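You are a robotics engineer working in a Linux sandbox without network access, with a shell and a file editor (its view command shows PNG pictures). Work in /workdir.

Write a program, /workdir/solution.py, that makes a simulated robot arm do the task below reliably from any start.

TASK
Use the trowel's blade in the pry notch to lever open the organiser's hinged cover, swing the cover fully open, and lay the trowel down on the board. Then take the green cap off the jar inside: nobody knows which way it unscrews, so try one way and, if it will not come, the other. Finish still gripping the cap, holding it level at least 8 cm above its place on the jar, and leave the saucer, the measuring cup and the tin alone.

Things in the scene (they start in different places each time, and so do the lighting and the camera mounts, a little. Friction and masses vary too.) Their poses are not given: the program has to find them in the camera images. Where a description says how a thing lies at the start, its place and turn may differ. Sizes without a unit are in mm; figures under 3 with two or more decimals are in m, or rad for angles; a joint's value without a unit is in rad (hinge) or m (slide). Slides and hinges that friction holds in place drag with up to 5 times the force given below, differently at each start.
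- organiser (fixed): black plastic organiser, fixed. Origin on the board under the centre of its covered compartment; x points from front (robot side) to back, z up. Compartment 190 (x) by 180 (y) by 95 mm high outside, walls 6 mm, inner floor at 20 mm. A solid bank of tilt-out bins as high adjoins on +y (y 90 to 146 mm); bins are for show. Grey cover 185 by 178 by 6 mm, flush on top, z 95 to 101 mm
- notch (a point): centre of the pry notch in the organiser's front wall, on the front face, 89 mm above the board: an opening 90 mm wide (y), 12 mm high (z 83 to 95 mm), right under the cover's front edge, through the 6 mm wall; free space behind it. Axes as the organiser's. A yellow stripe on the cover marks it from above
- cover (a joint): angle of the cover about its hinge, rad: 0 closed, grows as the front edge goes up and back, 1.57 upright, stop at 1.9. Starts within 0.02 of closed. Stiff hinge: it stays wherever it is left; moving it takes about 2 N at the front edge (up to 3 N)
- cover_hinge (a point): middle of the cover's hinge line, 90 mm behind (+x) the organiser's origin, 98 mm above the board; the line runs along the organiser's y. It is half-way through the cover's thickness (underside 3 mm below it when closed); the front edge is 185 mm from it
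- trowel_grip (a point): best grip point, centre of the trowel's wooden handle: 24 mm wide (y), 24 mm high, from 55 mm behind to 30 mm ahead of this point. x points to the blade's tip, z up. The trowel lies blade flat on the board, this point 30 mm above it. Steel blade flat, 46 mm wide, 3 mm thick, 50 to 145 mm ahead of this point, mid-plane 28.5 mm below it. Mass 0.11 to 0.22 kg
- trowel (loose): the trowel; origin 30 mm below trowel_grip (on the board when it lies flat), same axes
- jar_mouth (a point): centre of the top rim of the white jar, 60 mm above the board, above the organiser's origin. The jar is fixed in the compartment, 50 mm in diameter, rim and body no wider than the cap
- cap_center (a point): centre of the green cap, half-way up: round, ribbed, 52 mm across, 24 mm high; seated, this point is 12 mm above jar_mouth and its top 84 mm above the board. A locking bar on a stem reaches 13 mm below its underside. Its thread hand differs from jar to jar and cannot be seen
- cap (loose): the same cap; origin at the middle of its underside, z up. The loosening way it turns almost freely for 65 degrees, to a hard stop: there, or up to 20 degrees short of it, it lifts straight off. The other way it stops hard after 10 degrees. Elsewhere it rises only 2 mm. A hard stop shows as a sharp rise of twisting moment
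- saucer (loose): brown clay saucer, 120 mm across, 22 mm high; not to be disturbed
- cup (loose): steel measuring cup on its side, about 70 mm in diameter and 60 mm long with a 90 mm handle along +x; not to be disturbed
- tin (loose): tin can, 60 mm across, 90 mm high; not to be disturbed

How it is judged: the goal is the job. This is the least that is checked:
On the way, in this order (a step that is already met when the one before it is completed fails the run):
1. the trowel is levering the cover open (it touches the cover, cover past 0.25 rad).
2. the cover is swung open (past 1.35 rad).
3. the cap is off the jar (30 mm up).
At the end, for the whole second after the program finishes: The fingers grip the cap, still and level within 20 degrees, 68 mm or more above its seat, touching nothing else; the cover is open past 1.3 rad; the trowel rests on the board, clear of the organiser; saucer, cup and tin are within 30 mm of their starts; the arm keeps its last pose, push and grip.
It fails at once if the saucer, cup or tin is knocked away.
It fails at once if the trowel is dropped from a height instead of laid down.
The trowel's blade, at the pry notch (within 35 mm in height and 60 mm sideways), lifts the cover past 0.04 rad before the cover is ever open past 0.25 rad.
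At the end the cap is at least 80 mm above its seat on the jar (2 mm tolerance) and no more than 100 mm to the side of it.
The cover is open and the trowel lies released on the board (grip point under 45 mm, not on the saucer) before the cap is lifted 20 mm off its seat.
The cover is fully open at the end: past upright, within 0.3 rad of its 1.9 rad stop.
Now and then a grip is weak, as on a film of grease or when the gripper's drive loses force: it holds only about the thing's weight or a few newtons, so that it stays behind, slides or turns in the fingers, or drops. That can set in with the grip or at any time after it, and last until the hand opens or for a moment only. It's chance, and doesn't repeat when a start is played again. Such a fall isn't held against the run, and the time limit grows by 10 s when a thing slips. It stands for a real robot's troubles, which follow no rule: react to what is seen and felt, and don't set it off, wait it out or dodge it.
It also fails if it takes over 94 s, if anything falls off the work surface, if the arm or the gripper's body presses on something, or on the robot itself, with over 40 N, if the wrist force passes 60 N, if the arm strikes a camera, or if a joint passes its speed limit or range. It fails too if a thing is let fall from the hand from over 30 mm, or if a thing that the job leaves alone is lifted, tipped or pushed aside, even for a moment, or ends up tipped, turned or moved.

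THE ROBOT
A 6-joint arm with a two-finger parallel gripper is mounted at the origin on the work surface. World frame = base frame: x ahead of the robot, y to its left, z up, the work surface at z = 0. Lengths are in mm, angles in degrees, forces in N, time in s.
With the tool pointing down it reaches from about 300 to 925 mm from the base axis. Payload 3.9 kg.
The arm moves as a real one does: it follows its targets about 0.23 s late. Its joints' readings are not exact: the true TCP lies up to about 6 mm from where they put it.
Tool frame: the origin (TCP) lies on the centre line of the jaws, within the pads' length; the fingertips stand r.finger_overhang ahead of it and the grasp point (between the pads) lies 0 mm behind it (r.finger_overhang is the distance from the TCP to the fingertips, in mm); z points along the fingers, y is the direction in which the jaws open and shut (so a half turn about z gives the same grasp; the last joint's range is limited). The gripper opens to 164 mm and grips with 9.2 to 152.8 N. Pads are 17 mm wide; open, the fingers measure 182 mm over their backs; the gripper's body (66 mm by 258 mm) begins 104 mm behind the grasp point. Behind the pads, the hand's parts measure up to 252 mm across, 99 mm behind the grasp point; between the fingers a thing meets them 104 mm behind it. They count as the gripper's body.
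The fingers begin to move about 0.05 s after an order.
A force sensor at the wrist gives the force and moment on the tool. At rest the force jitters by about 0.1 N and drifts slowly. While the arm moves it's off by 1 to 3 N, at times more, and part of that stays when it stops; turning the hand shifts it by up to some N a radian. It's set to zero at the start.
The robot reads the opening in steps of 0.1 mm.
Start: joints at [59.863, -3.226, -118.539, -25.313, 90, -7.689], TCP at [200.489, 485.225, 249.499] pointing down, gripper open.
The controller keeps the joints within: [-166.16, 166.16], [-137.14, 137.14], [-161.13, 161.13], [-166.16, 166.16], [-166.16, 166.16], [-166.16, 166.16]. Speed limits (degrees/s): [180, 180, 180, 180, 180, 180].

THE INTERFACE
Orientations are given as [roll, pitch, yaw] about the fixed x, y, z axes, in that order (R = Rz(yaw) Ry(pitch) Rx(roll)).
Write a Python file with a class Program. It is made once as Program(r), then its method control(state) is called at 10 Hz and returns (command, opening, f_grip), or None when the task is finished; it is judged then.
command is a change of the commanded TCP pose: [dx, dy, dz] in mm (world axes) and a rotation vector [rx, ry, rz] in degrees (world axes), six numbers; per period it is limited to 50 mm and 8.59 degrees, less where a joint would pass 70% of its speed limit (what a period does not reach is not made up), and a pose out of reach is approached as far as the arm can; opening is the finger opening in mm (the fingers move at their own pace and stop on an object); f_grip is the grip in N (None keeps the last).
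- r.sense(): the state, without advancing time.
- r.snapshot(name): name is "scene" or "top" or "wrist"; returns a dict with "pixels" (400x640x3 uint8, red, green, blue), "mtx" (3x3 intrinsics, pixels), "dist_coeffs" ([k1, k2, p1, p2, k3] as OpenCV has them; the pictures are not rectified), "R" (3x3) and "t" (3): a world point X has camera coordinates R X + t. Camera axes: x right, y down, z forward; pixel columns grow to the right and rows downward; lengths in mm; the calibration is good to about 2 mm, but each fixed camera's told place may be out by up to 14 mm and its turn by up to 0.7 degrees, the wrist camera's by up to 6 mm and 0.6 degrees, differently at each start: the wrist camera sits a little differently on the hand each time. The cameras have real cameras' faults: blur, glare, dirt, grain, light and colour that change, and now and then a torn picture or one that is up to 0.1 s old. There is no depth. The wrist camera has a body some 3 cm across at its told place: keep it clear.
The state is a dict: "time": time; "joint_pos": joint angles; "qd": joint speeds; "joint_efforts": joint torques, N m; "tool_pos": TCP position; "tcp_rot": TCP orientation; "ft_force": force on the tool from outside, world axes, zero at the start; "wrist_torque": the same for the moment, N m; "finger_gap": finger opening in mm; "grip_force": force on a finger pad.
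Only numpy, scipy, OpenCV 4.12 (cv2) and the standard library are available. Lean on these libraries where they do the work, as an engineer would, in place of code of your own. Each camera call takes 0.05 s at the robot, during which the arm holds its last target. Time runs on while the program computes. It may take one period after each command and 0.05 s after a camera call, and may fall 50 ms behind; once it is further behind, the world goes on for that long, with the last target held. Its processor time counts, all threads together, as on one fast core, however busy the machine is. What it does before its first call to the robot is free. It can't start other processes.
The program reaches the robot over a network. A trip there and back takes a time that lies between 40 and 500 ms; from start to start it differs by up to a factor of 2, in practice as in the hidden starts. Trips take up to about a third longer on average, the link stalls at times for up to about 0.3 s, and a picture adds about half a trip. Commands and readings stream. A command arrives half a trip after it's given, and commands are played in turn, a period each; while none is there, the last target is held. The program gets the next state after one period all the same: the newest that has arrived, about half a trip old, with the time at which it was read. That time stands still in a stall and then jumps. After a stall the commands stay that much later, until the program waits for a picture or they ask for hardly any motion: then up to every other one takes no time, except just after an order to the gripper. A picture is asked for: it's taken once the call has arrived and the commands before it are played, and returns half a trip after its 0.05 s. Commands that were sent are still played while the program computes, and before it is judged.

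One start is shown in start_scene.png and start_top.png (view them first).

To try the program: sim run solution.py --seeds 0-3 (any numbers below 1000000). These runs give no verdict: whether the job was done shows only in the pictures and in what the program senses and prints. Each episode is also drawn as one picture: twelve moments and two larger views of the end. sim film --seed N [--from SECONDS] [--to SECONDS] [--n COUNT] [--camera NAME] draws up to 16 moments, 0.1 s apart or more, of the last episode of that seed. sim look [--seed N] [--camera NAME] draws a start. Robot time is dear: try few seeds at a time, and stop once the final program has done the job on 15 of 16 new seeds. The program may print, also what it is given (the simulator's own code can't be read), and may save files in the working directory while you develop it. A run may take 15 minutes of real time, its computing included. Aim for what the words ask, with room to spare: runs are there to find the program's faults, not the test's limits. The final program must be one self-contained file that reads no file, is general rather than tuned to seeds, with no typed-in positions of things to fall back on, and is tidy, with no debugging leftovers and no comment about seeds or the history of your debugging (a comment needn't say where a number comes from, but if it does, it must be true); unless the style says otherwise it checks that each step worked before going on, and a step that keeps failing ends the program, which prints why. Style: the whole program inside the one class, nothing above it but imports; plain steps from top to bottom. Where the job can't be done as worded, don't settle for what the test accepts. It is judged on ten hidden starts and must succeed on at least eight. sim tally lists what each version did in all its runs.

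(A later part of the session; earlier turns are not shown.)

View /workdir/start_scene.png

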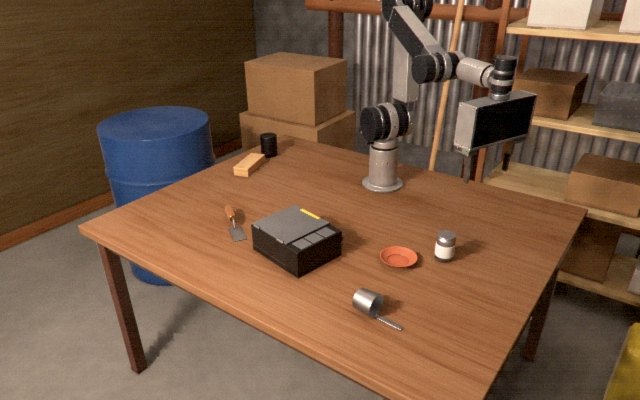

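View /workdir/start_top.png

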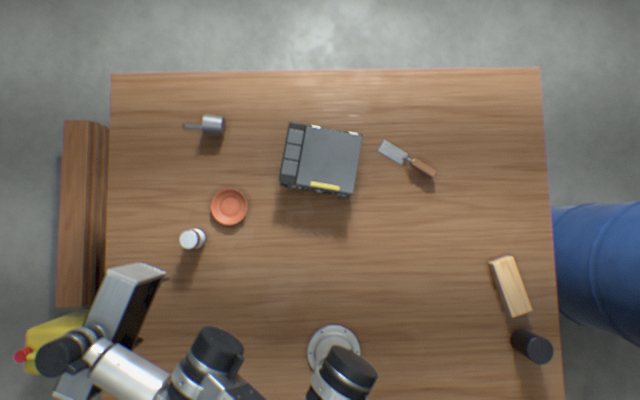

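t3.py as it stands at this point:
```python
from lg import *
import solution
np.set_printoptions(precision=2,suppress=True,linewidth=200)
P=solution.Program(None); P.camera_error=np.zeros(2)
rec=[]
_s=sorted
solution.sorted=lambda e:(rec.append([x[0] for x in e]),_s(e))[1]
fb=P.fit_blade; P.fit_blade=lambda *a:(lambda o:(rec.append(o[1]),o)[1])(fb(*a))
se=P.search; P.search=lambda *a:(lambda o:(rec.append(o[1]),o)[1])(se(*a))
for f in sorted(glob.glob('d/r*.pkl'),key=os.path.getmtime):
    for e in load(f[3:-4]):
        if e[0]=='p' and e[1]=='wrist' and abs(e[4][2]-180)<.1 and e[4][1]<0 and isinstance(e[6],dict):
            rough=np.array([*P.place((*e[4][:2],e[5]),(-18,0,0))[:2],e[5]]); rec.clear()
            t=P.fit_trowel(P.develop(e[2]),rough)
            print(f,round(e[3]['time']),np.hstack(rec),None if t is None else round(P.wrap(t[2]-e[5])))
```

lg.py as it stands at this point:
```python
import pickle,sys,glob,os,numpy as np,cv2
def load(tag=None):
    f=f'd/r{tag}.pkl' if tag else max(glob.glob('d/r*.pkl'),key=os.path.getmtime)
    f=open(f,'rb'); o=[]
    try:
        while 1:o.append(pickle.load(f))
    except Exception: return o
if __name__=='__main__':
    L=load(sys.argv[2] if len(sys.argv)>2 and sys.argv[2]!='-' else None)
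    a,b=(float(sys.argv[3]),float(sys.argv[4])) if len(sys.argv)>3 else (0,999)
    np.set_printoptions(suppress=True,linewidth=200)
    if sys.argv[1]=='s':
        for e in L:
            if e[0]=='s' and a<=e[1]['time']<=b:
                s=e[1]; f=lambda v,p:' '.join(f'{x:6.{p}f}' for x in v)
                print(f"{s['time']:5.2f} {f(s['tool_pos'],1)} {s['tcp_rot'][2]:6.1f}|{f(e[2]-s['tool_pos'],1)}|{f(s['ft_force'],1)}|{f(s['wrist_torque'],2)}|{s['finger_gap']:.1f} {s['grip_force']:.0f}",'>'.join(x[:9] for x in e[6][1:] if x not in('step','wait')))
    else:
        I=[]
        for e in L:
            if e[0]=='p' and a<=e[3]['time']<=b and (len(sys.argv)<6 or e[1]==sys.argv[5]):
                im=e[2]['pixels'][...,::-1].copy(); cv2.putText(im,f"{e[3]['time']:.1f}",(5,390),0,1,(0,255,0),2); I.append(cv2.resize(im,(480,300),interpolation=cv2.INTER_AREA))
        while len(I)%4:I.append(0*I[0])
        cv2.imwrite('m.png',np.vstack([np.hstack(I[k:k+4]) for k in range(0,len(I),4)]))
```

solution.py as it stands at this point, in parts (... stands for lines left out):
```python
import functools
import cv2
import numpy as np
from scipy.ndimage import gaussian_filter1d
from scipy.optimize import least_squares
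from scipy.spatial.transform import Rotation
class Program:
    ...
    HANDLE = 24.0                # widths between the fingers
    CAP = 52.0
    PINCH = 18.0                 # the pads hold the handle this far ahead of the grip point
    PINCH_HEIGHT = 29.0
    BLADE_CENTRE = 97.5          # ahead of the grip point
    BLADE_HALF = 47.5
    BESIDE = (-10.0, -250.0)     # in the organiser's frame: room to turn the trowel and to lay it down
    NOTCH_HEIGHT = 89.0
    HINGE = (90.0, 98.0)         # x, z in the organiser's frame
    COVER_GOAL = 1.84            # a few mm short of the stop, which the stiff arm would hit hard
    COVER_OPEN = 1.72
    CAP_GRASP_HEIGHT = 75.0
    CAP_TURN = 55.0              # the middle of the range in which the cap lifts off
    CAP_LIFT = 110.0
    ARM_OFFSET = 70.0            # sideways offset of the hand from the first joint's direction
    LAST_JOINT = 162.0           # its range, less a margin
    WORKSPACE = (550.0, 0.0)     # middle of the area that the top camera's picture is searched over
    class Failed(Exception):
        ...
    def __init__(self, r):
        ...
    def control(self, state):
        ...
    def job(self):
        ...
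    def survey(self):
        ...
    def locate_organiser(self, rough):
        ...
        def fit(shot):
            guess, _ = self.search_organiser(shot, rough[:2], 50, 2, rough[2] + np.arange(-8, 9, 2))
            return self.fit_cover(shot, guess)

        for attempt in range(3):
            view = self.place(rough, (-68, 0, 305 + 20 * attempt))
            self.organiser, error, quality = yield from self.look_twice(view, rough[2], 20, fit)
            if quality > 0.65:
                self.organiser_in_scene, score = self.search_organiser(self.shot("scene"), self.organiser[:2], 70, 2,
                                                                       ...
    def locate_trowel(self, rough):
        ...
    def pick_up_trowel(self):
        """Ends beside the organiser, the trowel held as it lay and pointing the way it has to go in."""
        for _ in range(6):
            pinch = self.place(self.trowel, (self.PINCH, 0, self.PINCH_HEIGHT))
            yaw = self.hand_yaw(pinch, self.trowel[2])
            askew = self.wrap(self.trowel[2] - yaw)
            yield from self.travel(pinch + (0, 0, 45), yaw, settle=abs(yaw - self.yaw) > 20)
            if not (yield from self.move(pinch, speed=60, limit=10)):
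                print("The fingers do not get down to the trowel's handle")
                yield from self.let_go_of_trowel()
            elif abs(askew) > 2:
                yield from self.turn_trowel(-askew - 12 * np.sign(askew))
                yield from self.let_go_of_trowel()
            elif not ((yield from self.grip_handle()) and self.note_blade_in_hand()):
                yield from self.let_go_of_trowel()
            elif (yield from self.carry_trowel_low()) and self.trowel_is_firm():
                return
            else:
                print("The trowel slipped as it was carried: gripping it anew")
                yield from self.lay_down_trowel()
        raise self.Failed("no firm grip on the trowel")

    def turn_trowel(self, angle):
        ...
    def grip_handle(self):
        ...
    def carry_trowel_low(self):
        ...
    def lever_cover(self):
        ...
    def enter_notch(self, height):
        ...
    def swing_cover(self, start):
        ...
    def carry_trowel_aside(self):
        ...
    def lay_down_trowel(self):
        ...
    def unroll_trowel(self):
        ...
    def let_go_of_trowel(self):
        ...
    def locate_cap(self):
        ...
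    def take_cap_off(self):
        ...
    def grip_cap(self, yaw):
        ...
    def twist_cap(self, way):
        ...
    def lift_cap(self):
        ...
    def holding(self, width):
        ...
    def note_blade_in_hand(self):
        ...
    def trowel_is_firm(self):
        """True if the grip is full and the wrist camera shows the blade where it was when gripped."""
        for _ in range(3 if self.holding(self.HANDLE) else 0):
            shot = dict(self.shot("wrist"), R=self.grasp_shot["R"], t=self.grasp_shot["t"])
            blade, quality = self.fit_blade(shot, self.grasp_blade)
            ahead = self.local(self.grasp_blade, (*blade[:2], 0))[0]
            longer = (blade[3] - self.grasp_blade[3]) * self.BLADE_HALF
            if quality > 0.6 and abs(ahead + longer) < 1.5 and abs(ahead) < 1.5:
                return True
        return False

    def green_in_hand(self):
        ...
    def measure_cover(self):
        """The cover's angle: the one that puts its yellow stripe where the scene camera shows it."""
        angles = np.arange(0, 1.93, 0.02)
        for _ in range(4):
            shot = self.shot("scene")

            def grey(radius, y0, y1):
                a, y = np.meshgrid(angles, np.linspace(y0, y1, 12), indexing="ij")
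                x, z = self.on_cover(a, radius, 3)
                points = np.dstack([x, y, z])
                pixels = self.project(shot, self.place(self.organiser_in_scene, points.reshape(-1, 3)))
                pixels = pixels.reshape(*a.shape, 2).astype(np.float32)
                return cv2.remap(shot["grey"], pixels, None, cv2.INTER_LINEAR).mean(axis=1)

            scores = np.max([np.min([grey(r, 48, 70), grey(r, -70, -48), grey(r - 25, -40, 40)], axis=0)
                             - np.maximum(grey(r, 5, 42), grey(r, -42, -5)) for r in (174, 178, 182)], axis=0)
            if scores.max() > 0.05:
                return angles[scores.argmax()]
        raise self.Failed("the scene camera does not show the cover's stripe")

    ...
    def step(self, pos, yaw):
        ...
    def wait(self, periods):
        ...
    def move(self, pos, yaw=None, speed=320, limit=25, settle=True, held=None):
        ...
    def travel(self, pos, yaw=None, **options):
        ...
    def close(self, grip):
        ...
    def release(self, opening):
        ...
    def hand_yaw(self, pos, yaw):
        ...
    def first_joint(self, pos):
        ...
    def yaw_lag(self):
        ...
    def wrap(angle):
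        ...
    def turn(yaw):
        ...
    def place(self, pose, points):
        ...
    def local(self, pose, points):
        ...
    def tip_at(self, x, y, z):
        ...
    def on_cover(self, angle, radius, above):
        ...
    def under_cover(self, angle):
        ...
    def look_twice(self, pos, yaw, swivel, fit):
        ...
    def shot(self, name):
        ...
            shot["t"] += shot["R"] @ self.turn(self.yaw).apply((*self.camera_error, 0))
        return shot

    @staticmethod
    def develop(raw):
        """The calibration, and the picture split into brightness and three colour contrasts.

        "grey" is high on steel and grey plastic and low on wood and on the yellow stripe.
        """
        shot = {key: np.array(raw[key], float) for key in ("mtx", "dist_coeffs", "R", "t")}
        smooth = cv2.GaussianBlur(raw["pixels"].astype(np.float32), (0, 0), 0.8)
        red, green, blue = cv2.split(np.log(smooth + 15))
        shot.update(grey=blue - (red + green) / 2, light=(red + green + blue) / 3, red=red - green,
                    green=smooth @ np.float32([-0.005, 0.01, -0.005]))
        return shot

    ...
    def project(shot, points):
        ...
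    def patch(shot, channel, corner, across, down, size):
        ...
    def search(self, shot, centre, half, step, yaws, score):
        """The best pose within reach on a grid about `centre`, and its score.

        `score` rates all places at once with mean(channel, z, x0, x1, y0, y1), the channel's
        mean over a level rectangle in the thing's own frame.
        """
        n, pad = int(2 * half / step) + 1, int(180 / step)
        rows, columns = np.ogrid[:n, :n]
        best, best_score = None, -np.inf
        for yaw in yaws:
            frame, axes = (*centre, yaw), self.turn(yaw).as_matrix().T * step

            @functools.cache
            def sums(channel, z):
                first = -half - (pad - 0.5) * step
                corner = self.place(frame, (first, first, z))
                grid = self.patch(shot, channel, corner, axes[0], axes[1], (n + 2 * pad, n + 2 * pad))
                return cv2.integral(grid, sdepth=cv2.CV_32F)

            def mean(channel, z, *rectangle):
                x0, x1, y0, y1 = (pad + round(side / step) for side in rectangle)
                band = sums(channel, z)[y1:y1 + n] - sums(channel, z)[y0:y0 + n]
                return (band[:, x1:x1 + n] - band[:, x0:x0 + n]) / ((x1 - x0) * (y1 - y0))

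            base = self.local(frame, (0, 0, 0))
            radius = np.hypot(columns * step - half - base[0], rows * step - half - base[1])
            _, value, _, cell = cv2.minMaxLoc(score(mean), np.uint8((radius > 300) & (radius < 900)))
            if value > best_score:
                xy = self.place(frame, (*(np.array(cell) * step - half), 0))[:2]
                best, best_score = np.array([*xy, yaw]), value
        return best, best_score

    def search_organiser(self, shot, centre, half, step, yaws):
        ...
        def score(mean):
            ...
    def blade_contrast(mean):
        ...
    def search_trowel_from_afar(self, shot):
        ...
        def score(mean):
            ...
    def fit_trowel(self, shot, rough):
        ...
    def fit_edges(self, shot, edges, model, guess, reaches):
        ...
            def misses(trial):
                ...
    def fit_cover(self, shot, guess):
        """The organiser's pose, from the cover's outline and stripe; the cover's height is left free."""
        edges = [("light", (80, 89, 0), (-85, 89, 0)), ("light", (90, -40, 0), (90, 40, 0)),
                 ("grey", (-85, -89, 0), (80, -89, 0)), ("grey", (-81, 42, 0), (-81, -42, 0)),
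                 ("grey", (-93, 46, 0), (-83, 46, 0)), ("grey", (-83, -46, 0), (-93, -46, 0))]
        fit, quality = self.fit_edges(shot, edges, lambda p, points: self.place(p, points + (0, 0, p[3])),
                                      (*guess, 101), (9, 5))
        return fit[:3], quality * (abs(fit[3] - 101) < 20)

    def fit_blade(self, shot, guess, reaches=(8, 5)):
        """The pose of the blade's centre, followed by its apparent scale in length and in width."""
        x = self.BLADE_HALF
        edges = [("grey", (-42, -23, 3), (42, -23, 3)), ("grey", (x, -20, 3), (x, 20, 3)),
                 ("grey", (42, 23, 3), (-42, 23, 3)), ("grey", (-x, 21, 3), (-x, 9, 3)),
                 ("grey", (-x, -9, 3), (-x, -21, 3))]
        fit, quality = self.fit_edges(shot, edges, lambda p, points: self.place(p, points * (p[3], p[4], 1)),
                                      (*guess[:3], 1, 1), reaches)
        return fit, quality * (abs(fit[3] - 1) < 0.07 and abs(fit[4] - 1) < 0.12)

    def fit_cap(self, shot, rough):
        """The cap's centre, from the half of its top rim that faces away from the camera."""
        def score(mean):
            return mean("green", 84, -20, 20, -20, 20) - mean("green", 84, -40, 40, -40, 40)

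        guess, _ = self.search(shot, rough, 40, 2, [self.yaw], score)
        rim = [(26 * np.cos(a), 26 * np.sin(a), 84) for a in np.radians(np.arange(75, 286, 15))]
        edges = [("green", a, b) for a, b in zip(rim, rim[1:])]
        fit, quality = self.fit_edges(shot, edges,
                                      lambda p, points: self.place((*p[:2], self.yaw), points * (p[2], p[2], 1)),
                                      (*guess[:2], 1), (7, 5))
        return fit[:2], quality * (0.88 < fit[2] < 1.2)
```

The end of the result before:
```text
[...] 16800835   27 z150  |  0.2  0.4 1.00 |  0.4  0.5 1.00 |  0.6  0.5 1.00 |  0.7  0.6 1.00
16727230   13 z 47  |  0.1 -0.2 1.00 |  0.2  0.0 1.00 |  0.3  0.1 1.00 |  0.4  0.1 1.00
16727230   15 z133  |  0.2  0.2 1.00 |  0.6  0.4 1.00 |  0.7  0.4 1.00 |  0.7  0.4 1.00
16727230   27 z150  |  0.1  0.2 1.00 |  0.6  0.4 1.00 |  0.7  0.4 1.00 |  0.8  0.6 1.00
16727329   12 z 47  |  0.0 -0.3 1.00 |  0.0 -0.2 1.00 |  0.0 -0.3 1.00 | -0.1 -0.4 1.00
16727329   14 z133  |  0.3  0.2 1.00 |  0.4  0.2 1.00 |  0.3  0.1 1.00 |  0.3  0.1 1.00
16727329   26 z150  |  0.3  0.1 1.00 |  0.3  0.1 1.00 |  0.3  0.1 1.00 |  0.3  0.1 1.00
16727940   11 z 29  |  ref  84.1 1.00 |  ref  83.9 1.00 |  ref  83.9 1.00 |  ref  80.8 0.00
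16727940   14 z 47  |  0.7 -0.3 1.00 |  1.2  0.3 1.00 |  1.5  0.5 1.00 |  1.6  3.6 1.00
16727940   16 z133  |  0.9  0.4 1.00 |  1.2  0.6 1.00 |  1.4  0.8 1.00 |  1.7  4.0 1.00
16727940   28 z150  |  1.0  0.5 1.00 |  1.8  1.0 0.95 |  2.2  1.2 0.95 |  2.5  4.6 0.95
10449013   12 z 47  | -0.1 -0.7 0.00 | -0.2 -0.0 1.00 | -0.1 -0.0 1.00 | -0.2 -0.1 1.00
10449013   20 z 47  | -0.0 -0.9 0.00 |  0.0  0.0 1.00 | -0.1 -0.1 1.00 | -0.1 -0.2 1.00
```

```bash
cd /workdir; python3 - <<'E'
s=open('solution.py').read()
def rep(a,b):
    global s
    assert s.count(a)==1,a
    s=s.replace(a,b)
i=s.index("    def fit_blade"); j=s.index("    def fit_cap")
s=s[:i]+s[i:j].replace('"grey"','"steel"')+s[j:]
rep('''                    green=smooth @ np.float32([-0.005, 0.01, -0.005]))
''','''                    green=smooth @ np.float32([-0.005, 0.01, -0.005]))
        shot["steel"] = shot["grey"] + 0.3 * shot["light"]
''')
rep('"""The calibration, and the picture split into brightness and three colour contrasts.','"""The calibration, and the picture split into brightness and colour contrasts.')
rep('''low on wood and on the yellow stripe.
''','''low on wood and on the yellow stripe.
        "steel" adds some brightness to it, which tells the blade from its own shadow.
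''')
rep('''            if quality > 0.6 and abs(ahead + longer) < 1.5 and abs(ahead) < 1.5:
''','''            if quality > 0.6 and -1.8 < ahead + longer < 3:    # a drooping tip seems to draw back
''')
rep("elif (yield from self.carry_trowel_low()) and self.trowel_is_firm():","elif (yield from self.carry_trowel_low()):")
open('solution.py','w').write(s)
E
python3 t3.py | awk '{print $NF}' | sort | uniq -c | tr '\n' ';'; python3 t3.py | grep -v " 1\. "; sim run solution.py --seeds 2001
```

```text
      5 -1;      4 -10;      1 -11;      1 -180;      2 -2;      5 -3;      1 -4;      1 -5;      2 -7;     17 0;      3 1;      1 180;      3 2;      2 3;      1 6;      1 7;d/r40158164.pkl 33 [0.11 0.95 0.03 0.22] 0
seed 2001: ran (45.98 s, 0.13 s of it while the program computed)
  peaks (forces smoothed over 0.04 s; joint_speed as a share of its limit): {'wrist_N': 4.23, 'joint_speed': 0.38}
  printed:
    The cap is not off (locked): gripping it anew
    Done: the cover is open, the trowel is down and the cap is off
seed 2001 drawn, picture: /workdir/pics/film_34_2001.png
1 run
```

```bash
cd /workdir; sed -i 's/("grey", (-85, -89, 0), (80, -89, 0))/("steel", (-85, -89, 0), (80, -89, 0))/' solution.py
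for s in $(seq 300 399); do sim look --seed $s --camera top | cut -d' ' -f2; done > stills.txt
cat > t5.py <<'E'
from lg import *
import solution
np.set_printoptions(precision=2,suppress=True,linewidth=200)
P=solution.Program(None)
L=pickle.load(open(glob.glob('d/p*.pkl')[0],'rb')); R=[]
for f in open('stills.txt').read().split():
    s=P.develop(dict(L[0],pixels=cv2.imread(f)[...,::-1]))
    b,sb=P.search_organiser(s,P.WORKSPACE,400,4,range(-45,46,5)); t,st=P.search_trowel_from_afar(s)
    R.append([*b,sb,*t,st,*P.local(b,(*t[:2],0))[:2]])
    if not(t[1]<-180 and 320<t[0]<700) or st<.17 or sb<.25: print(f,np.array(R[-1]))
print(np.min(R,0),np.max(R,0),sep='\n')
Q=[];S=[]
for f in sorted(glob.glob('d/r*.pkl'),key=os.path.getmtime):
    E=[e for e in load(f[3:-4]) if e[0]=='p' and isinstance(e[6],dict)]
    if not E or E[-1][6]['organiser'] is None: continue
    o=E[-1][6]['organiser']
    for e in E:
        if e[1]=='wrist' and e[4][2]>255 and e[3]['time']<5.5:
            s=P.develop(e[2]); g,_=P.search_organiser(s,o[:2],50,2,o[2]+np.arange(-8,9,2)); p,q=P.fit_cover(s,g); Q.append([q,p[2]-o[2]])
        if e[1]=='scene' and e[3]['time']>10:
            P.organiser_in_scene=e[6]['organiser_in_scene']; P.shot=lambda n:P.develop(e[2])
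            m=np.max; rec=[]; solution.np.max=lambda *a,**k:(rec.append(m(*a,**k)),rec[-1])[1]; a=P.measure_cover(); solution.np.max=m
            sc=rec[0]; far=np.abs(np.arange(0,1.93,.02)-a)>.16; S.append([a,sc.max(),sc[far].max()])
print(np.min(Q,0),np.max(Q,0),len(Q)); print(np.array(S).T)
E
python3 t5.py
```

```text
/workdir/pics/look_86.png [ 631.79   16.94   -5.      0.48  318.68 -378.35   30.      0.3  -277.46 -421.07]
/workdir/pics/look_110.png [ 551.24   41.74   15.      0.53 -172.99  289.26   30.      0.26 -635.49  426.53]
/workdir/pics/look_138.png [ 607.93   -6.03   10.      0.51 -140.53  475.31   10.      0.28 -653.5   604.  ]
/workdir/pics/look_145.png [ 642.5    44.23    5.      0.51  482.   -166.5   270.      0.27 -178.25 -195.94]
[ 503.2  -171.01  -15.      0.39 -172.99 -513.25    0.      0.25 -653.5  -625.5 ]
[686.58 169.3   15.     0.56 692.99 475.31 350.     0.47 171.42 604.  ]
[ 0.98 -0.09] [1.  0.1] 35
[[1.86 1.86 1.86 0.   0.   1.86 0.   0.8  1.84 1.88 1.9  1.88 1.86 1.88 1.9  1.88 1.9  1.88 1.9 ]
 [0.34 0.33 0.42 0.36 0.37 0.33 0.37 0.43 0.34 0.44 0.29 0.37 0.35 0.36 0.48 0.32 0.42 0.4  0.49]
 [0.   0.06 0.03 0.01 0.01 0.   0.   0.02 0.1  0.06 0.02 0.1  0.02 0.04 0.05 0.04 0.04 0.03 0.02]]
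```

```bash
cd /workdir; python3 - <<'E'
s=open('solution.py').read()
def rep(a,b):
    global s
    assert s.count(a)==1,a
    s=s.replace(a,b)
rep('''            radius = np.hypot(columns * step - half - base[0], rows * step - half - base[1])
            _, value, _, cell = cv2.minMaxLoc(score(mean), np.uint8((radius > 300) & (radius < 900)))
''','''            x, y = columns * step - half - base[0], rows * step - half - base[1]
            radius, ahead = np.hypot(x, y), (x * axes[0, 0] + y * axes[1, 0]) / step
            _, value, _, cell = cv2.minMaxLoc(score(mean), np.uint8((ahead > 200) & (radius > 300) & (radius < 900)))
''')
rep('"""The best pose within reach on a grid about `centre`, and its score.','"""The best pose on a grid about `centre`, ahead of the robot and within reach, and its score.')
rep("if scores.max() > 0.05:","if scores.max() > 0.1:")
open('solution.py','w').write(s)
E
python3 t5.py | head -6; awk 'length>120' solution.py; md5sum solution.py; sim run solution.py --seeds 3000-3003; sim run solution.py --seeds 3004-3007
```

```text
/workdir/pics/look_86.png [ 631.79   16.94   -5.      0.48  318.68 -378.35   30.      0.3  -277.46 -421.07]
/workdir/pics/look_145.png [ 642.5    44.23    5.      0.51  482.   -166.5   270.      0.27 -178.25 -195.94]
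[ 503.2  -171.01  -15.      0.39  318.68 -513.25    0.      0.25 -345.29 -625.5 ]
[ 686.58  169.3    15.      0.56  692.99 -166.5   350.      0.47  171.42 -153.63]
[ 0.98 -0.09] [1.  0.1] 35
[[1.86 1.86 1.86 0.   0.   1.86 0.   0.8  1.84 1.88 1.9  1.88 1.86 1.88 1.9  1.88 1.9  1.88 1.9 ]
6234fd270bd8d203caf70716920c831a  solution.py
seed 3000: ran (46.18 s, 0.17 s of it while the program computed)
  peaks (forces smoothed over 0.04 s; joint_speed as a share of its limit): {'wrist_N': 6.43, 'joint_speed': 0.4}
  printed:
    No good grip on the trowel: gripping it anew
    No good grip on the trowel: gripping it anew
    Done: the cover is open, the trowel is down and the cap is off
seed 3001: ran (47.4 s, 0.2 s of it while the program computed)
  peaks (forces smoothed over 0.04 s; joint_speed as a share of its limit): {'wrist_N': 8.23, 'joint_speed': 0.49}
  printed:
    The cap is not off (locked): gripping it anew
    Done: the cover is open, the trowel is down and the cap is off
seed 3002: ran (48.23 s, 0.17 s of it while the program computed)
  peaks (forces smoothed over 0.04 s; joint_speed as a share of its limit): {'wrist_N': 14.96, 'joint_speed': 0.4}
  printed:
    The cap is not off (locked): gripping it anew
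    Done: the cover is open, the trowel is down and the cap is off
seed 3003: ran (50.2 s, 0.17 s of it while the program computed)
  peaks (forces smoothed over 0.04 s; joint_speed as a share of its limit): {'wrist_N': 14.54, 'joint_speed': 0.41}
  printed:
    The cap is not off (locked): gripping it anew
    Done: the cover is open, the trowel is down and the cap is off
seed 3000 drawn, picture: /workdir/pics/film_38_3000.png
seed 3001 drawn, picture: /workdir/pics/film_38_3001.png
seed 3002 drawn, picture: /workdir/pics/film_38_3002.png
seed 3003 drawn, picture: /workdir/pics/film_38_3003.png
4 run
seed 3004: ran (48.31 s, 0.18 s of it while the program computed)
  peaks (forces smoothed over 0.04 s; joint_speed as a share of its limit): {'wrist_N': 4.39, 'joint_speed': 0.43}
  printed:
    Done: the cover is open, the trowel is down and the cap is off
seed 3005: ran (44.28 s, 0.21 s of it while the program computed)
  peaks (forces smoothed over 0.04 s; joint_speed as a share of its limit): {'wrist_N': 6.1, 'joint_speed': 0.41}
  printed:
    Done: the cover is open, the trowel is down and the cap is off
seed 3006: ran (44.16 s, 0.21 s of it while the program computed)
  peaks (forces smoothed over 0.04 s; joint_speed as a share of its limit): {'wrist_N': 7.54, 'joint_speed': 0.4}
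  printed:
    Done: the cover is open, the trowel is down and the cap is off
seed 3007: ran (54.73 s, 0.36 s of it while the program computed)
  peaks (forces smoothed over 0.04 s; joint_speed as a share of its limit): {'wrist_N': 7.16, 'joint_speed': 0.49}
  printed:
    Done: the cover is open, the trowel is down and the cap is off
seed 3004 drawn, picture: /workdir/pics/film_42_3004.png
seed 3005 drawn, picture: /workdir/pics/film_42_3005.png
seed 3006 drawn, picture: /workdir/pics/film_42_3006.png
seed 3007 drawn, picture: /workdir/pics/film_42_3007.png
4 run
```

```bash
cd /workdir; sim run solution.py --seeds 3008-3011; sim run solution.py --seeds 3012-3015
```

```text
seed 3008: ran (47.57 s, 0.15 s of it while the program computed)
  peaks (forces smoothed over 0.04 s; joint_speed as a share of its limit): {'wrist_N': 4.8, 'joint_speed': 0.38}
  printed:
    The cap is not off (locked): gripping it anew
    Done: the cover is open, the trowel is down and the cap is off
seed 3009: ran (49.31 s, 0.19 s of it while the program computed)
  peaks (forces smoothed over 0.04 s; joint_speed as a share of its limit): {'wrist_N': 5.37, 'joint_speed': 0.46}
  printed:
    No good grip on the trowel: gripping it anew
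    Done: the cover is open, the trowel is down and the cap is off
seed 3010: ran (42.17 s, 0.16 s of it while the program computed)
  peaks (forces smoothed over 0.04 s; joint_speed as a share of its limit): {'wrist_N': 4.79, 'joint_speed': 0.51}
  printed:
    Done: the cover is open, the trowel is down and the cap is off
seed 3011: ran (48.8 s, 0.21 s of it while the program computed)
  peaks (forces smoothed over 0.04 s; joint_speed as a share of its limit): {'wrist_N': 9.93, 'joint_speed': 0.41}
  printed:
    The cap is not off (locked): gripping it anew
    Done: the cover is open, the trowel is down and the cap is off
seed 3008 drawn, picture: /workdir/pics/film_46_3008.png
seed 3009 drawn, picture: /workdir/pics/film_46_3009.png
seed 3010 drawn, picture: /workdir/pics/film_46_3010.png
seed 3011 drawn, picture: /workdir/pics/film_46_3011.png
4 run
seed 3012: ran (46.92 s, 0.17 s of it while the program computed)
  peaks (forces smoothed over 0.04 s; joint_speed as a share of its limit): {'wrist_N': 6.6, 'joint_speed': 0.38}
  printed:
    The cap is not off (locked): gripping it anew
    Done: the cover is open, the trowel is down and the cap is off
seed 3013: ran (73.89 s, 0.17 s of it while the program computed)
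  peaks (forces smoothed over 0.04 s; joint_speed as a share of its limit): {'wrist_N': 28.58, 'joint_speed': 0.49}
  printed:
    No good grip on the trowel: gripping it anew
    The cap is not off (slipped): gripping it anew
    The cap is not off (slipped): gripping it anew
    The cap is not off (locked): gripping it anew
    The cap is not off (locked): gripping it anew
    Done: the cover is open, the trowel is down and the cap is off
seed 3014: ran (50.23 s, 0.19 s of it while the program computed)
  peaks (forces smoothed over 0.04 s; joint_speed as a share of its limit): {'wrist_N': 5.31, 'joint_speed': 0.41}
  printed:
    The cap is not off (locked): gripping it anew
    Done: the cover is open, the trowel is down and the cap is off
seed 3015: ran (47.58 s, 0.16 s of it while the program computed)
  peaks (forces smoothed over 0.04 s; joint_speed as a share of its limit): {'wrist_N': 12.07, 'joint_speed': 0.4}
  printed:
    The cap is not off (locked): gripping it anew
    Done: the cover is open, the trowel is down and the cap is off
seed 3012 drawn, picture: /workdir/pics/film_50_3012.png
seed 3013 drawn, picture: /workdir/pics/film_50_3013.png
seed 3014 drawn, picture: /workdir/pics/film_50_3014.png
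seed 3015 drawn, picture: /workdir/pics/film_50_3015.png
4 run
```

```bash
cd /workdir; python3 - <<'E'
import cv2,glob,numpy as np
T=[]
for s in range(3000,3016):
    im=cv2.imread(glob.glob(f'pics/film_*_{s}.png')[0])[675:]
    t=np.hstack([im[:300,100:560],im[60:360,680:1140]]); t=cv2.resize(t,(644,210),interpolation=cv2.INTER_AREA); cv2.putText(t,str(s),(3,205),0,.6,(0,255,255),2); T.append(t)
T+=[0*t]*2
cv2.imwrite('m.png',np.vstack([np.hstack(T[k:k+3]) for k in range(0,18,3)]))
E
sim film --seed 3013 --from 38 --to 73 --n 16 --camera wrist; sim tally
```

View /workdir/m.png

View /workdir/pics/part_5_3013.png

```text
picture: /workdir/pics/part_5_3013.png
versions 1-5: 10 runs
version 6, dev.py: 1 runs, on seeds 1; peak wrist force 8 N, highest fall 0 mm, largest shift of a thing to be left alone 0 mm
version 7, dev.py: 1 runs, on seeds 15; peak wrist force 63 N, highest fall 6 mm, largest shift of a thing to be left alone 0 mm
version 8, dev.py: 1 runs, on seeds 15; peak wrist force 30 N, highest fall 0 mm, largest shift of a thing to be left alone 0 mm
version 9, dev.py: 4 runs, on seeds 100-103; peak wrist force 10 N, highest fall 0 mm, largest shift of a thing to be left alone 0 mm
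version 10, dev.py: 1 runs, on seeds 104; peak wrist force 19 N, highest fall 4 mm, largest shift of a thing to be left alone 0 mm
version 11, dev.py: 1 runs, on seeds 105; peak wrist force 22 N, highest fall 9 mm, largest shift of a thing to be left alone 0 mm
version 12, dev.py: 4 runs, on seeds 9,11,39,46; peak wrist force 8 N, highest fall 0 mm, largest shift of a thing to be left alone 0 mm
version 13, solution.py: 8 runs, on seeds 2000-2007; peak wrist force 8 N, highest fall 0 mm, largest shift of a thing to be left alone 0 mm
version 14, dev.py: 1 runs, on seeds 2001; peak wrist force 3 N, highest fall 0 mm, largest shift of a thing to be left alone 0 mm
version 15, dev.py: 1 runs, on seeds 2001; peak wrist force 3 N, highest fall 0 mm, largest shift of a thing to be left alone 0 mm
version 16, solution.py: 1 runs, on seeds 2001; peak wrist force 4 N, highest fall 0 mm, largest shift of a thing to be left alone 0 mm
version 17, solution.py as it stands: 16 runs, on seeds 3000-3015; peak wrist force 29 N, highest fall 0 mm, largest shift of a thing to be left alone 0 mm
```

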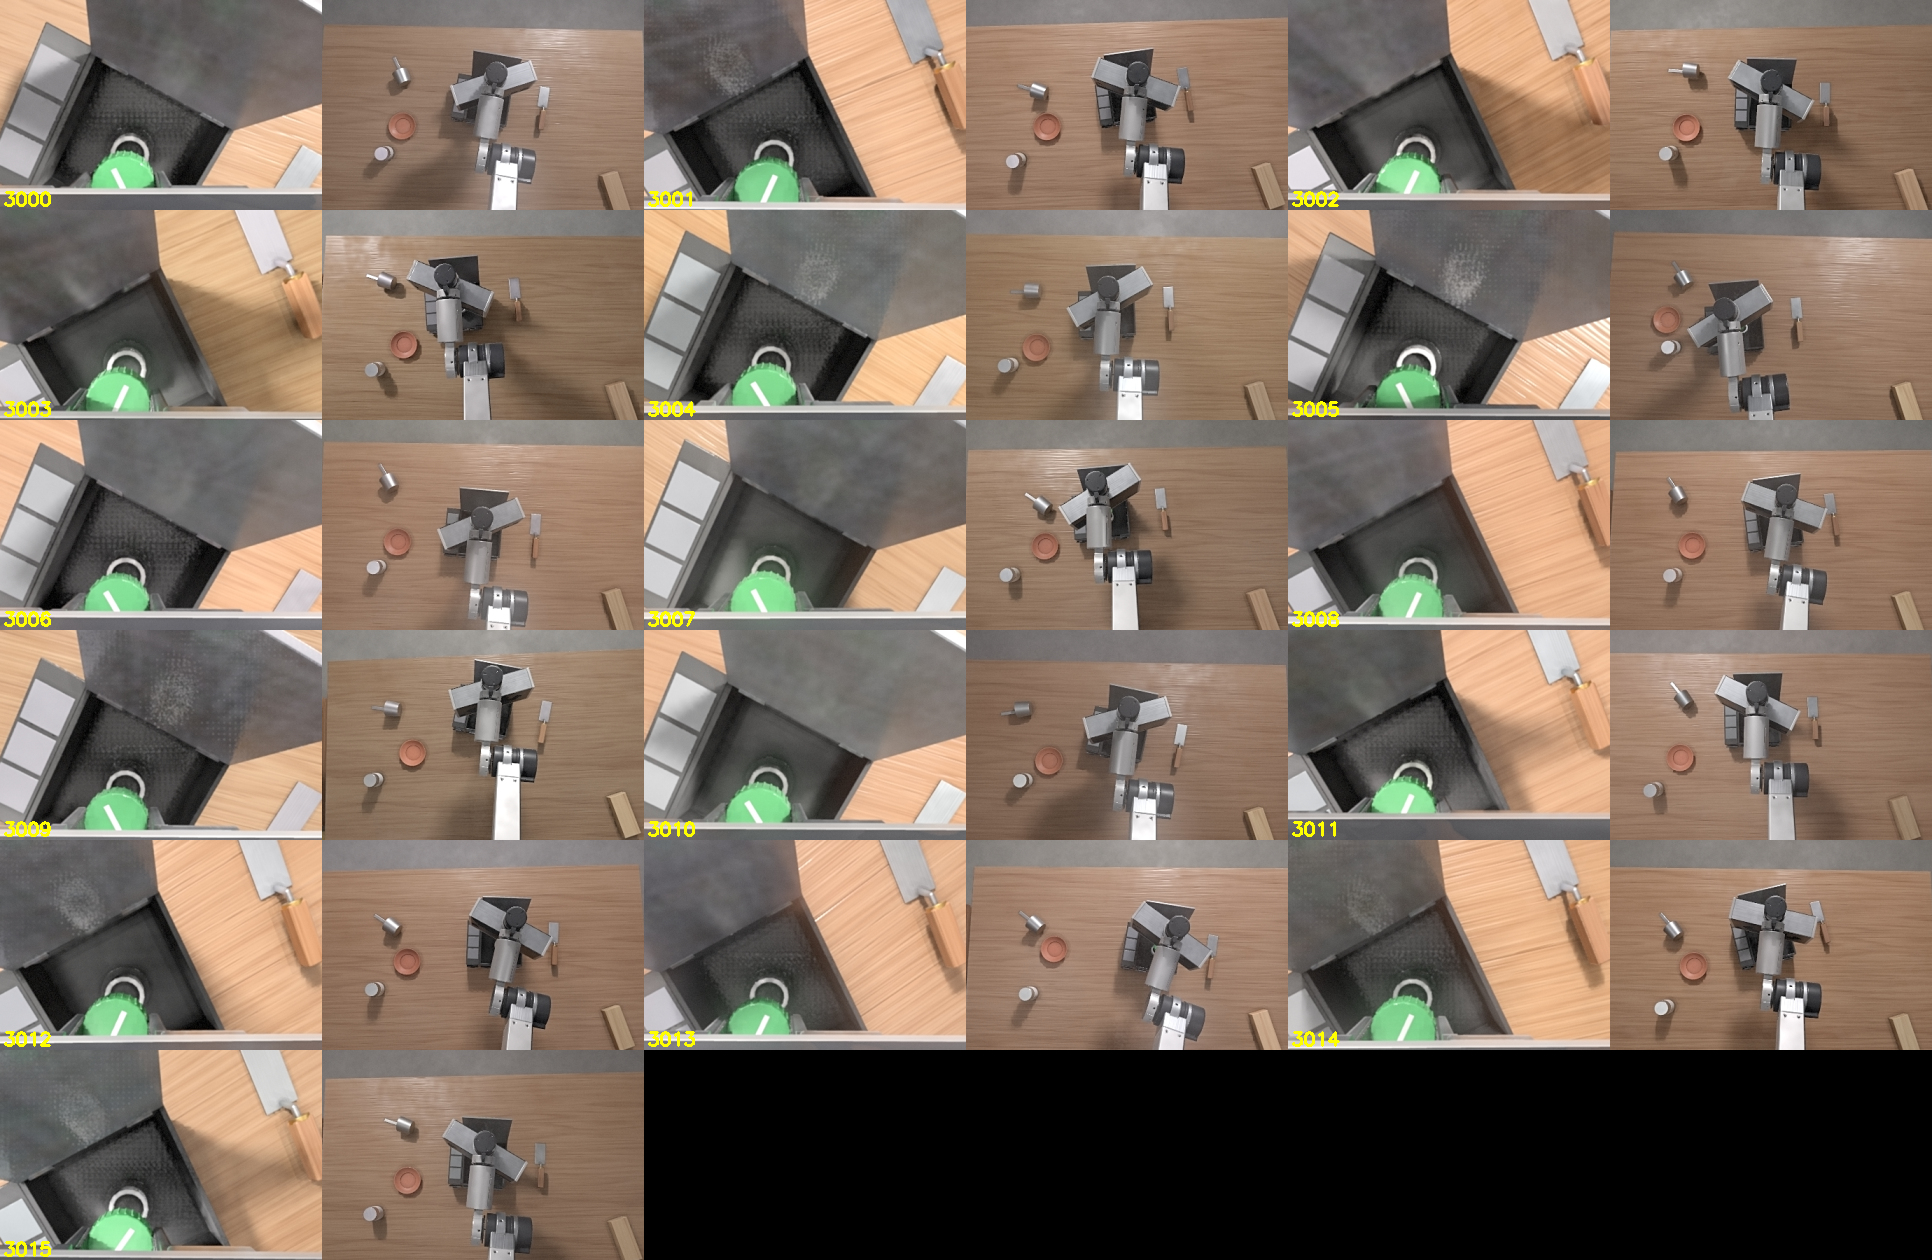

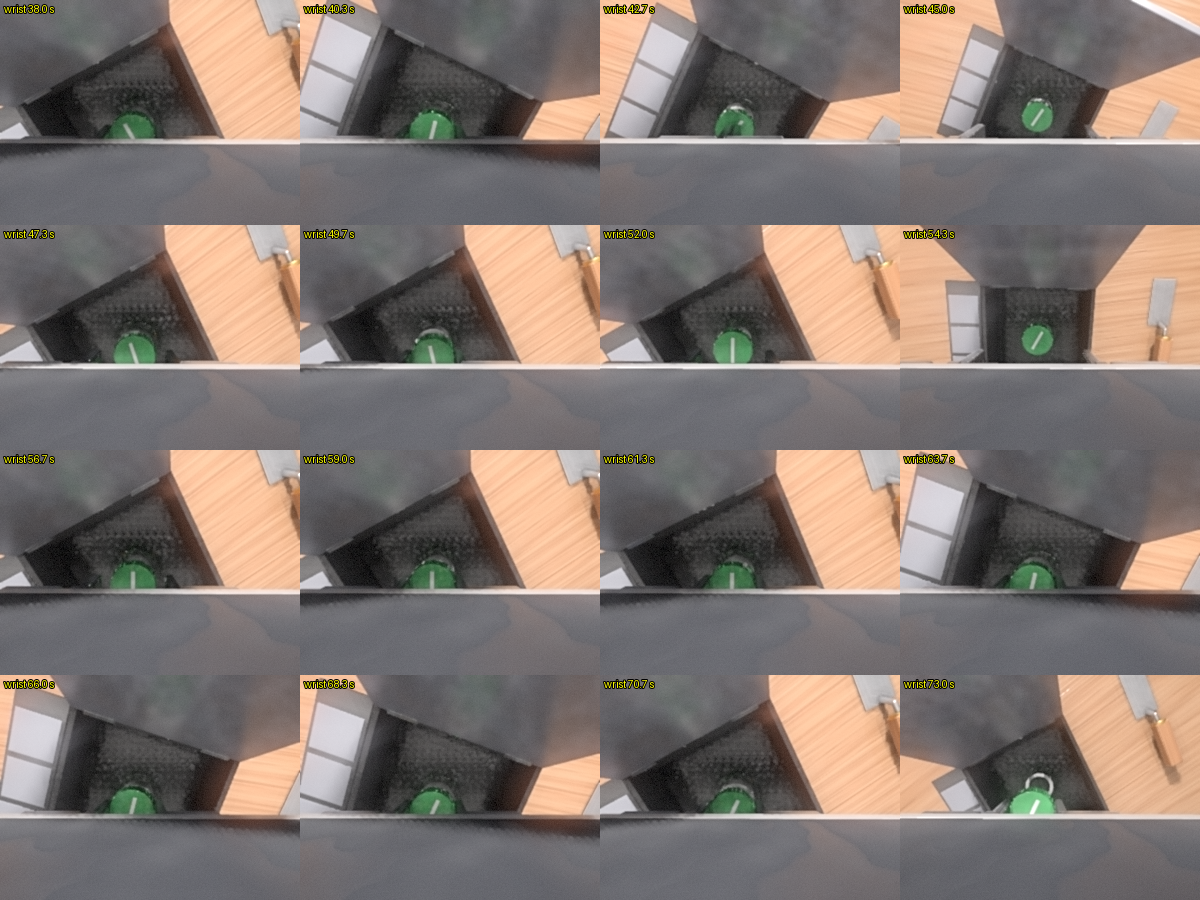

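```bash
cd /workdir; md5sum solution.py; grep -nE "#|open\(|pickle|seed" solution.py; for m in $(grep -oP "def \K\w+" solution.py|sort -u); do [ $(grep -c "\b$m\b" solution.py) -lt 2 ] && echo unused $m; done; mkdir -p dev; mv d *.txt m.png probe.py vis0.py v0.py t_top.py t[2-5].py tail.py inject.py inj2.py dev.py lg.py pk.py dr.py dev/; rm -rf __pycache__; ls
```

```text
6234fd270bd8d203caf70716920c831a  solution.py
17:    HANDLE = 24.0                # widths between the fingers
19:    PINCH = 18.0                 # the pads hold the handle this far ahead of the grip point
21:    BLADE_CENTRE = 97.5          # ahead of the grip point
23:    BESIDE = (-10.0, -250.0)     # in the organiser's frame: room to turn the trowel and to lay it down
25:    HINGE = (90.0, 98.0)         # x, z in the organiser's frame
26:    COVER_GOAL = 1.84            # a few mm short of the stop, which the stiff arm would hit hard
29:    CAP_TURN = 55.0              # the middle of the range in which the cap lifts off
31:    ARM_OFFSET = 70.0            # sideways offset of the hand from the first joint's direction
32:    LAST_JOINT = 162.0           # its range, less a margin
33:    WORKSPACE = (550.0, 0.0)     # middle of the area that the top camera's picture is searched over
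50:    # ----------------------------------------------------------------- the job
321:                yield from self.wait(4)    # the pads slip on the cap until the hand has stopped
345:    # ----------------------------------------------------------- what is held
370:            if quality > 0.6 and -1.8 < ahead + longer < 3:    # a drooping tip seems to draw back
401:    # ------------------------------------------------------------------ motion
432:            while speed < 50 and self.state["time"] == read_at:    # no creeping on while the link stalls
439:                    halt[2] = max(halt[2], self.pos[2])    # never back down on to what may have fallen
480:    # ---------------------------------------------------------------- geometry
512:    # ------------------------------------------------------------------ vision
unused __init__
unused control
dev
pics
solution.py
start_scene.png
start_top.png
```

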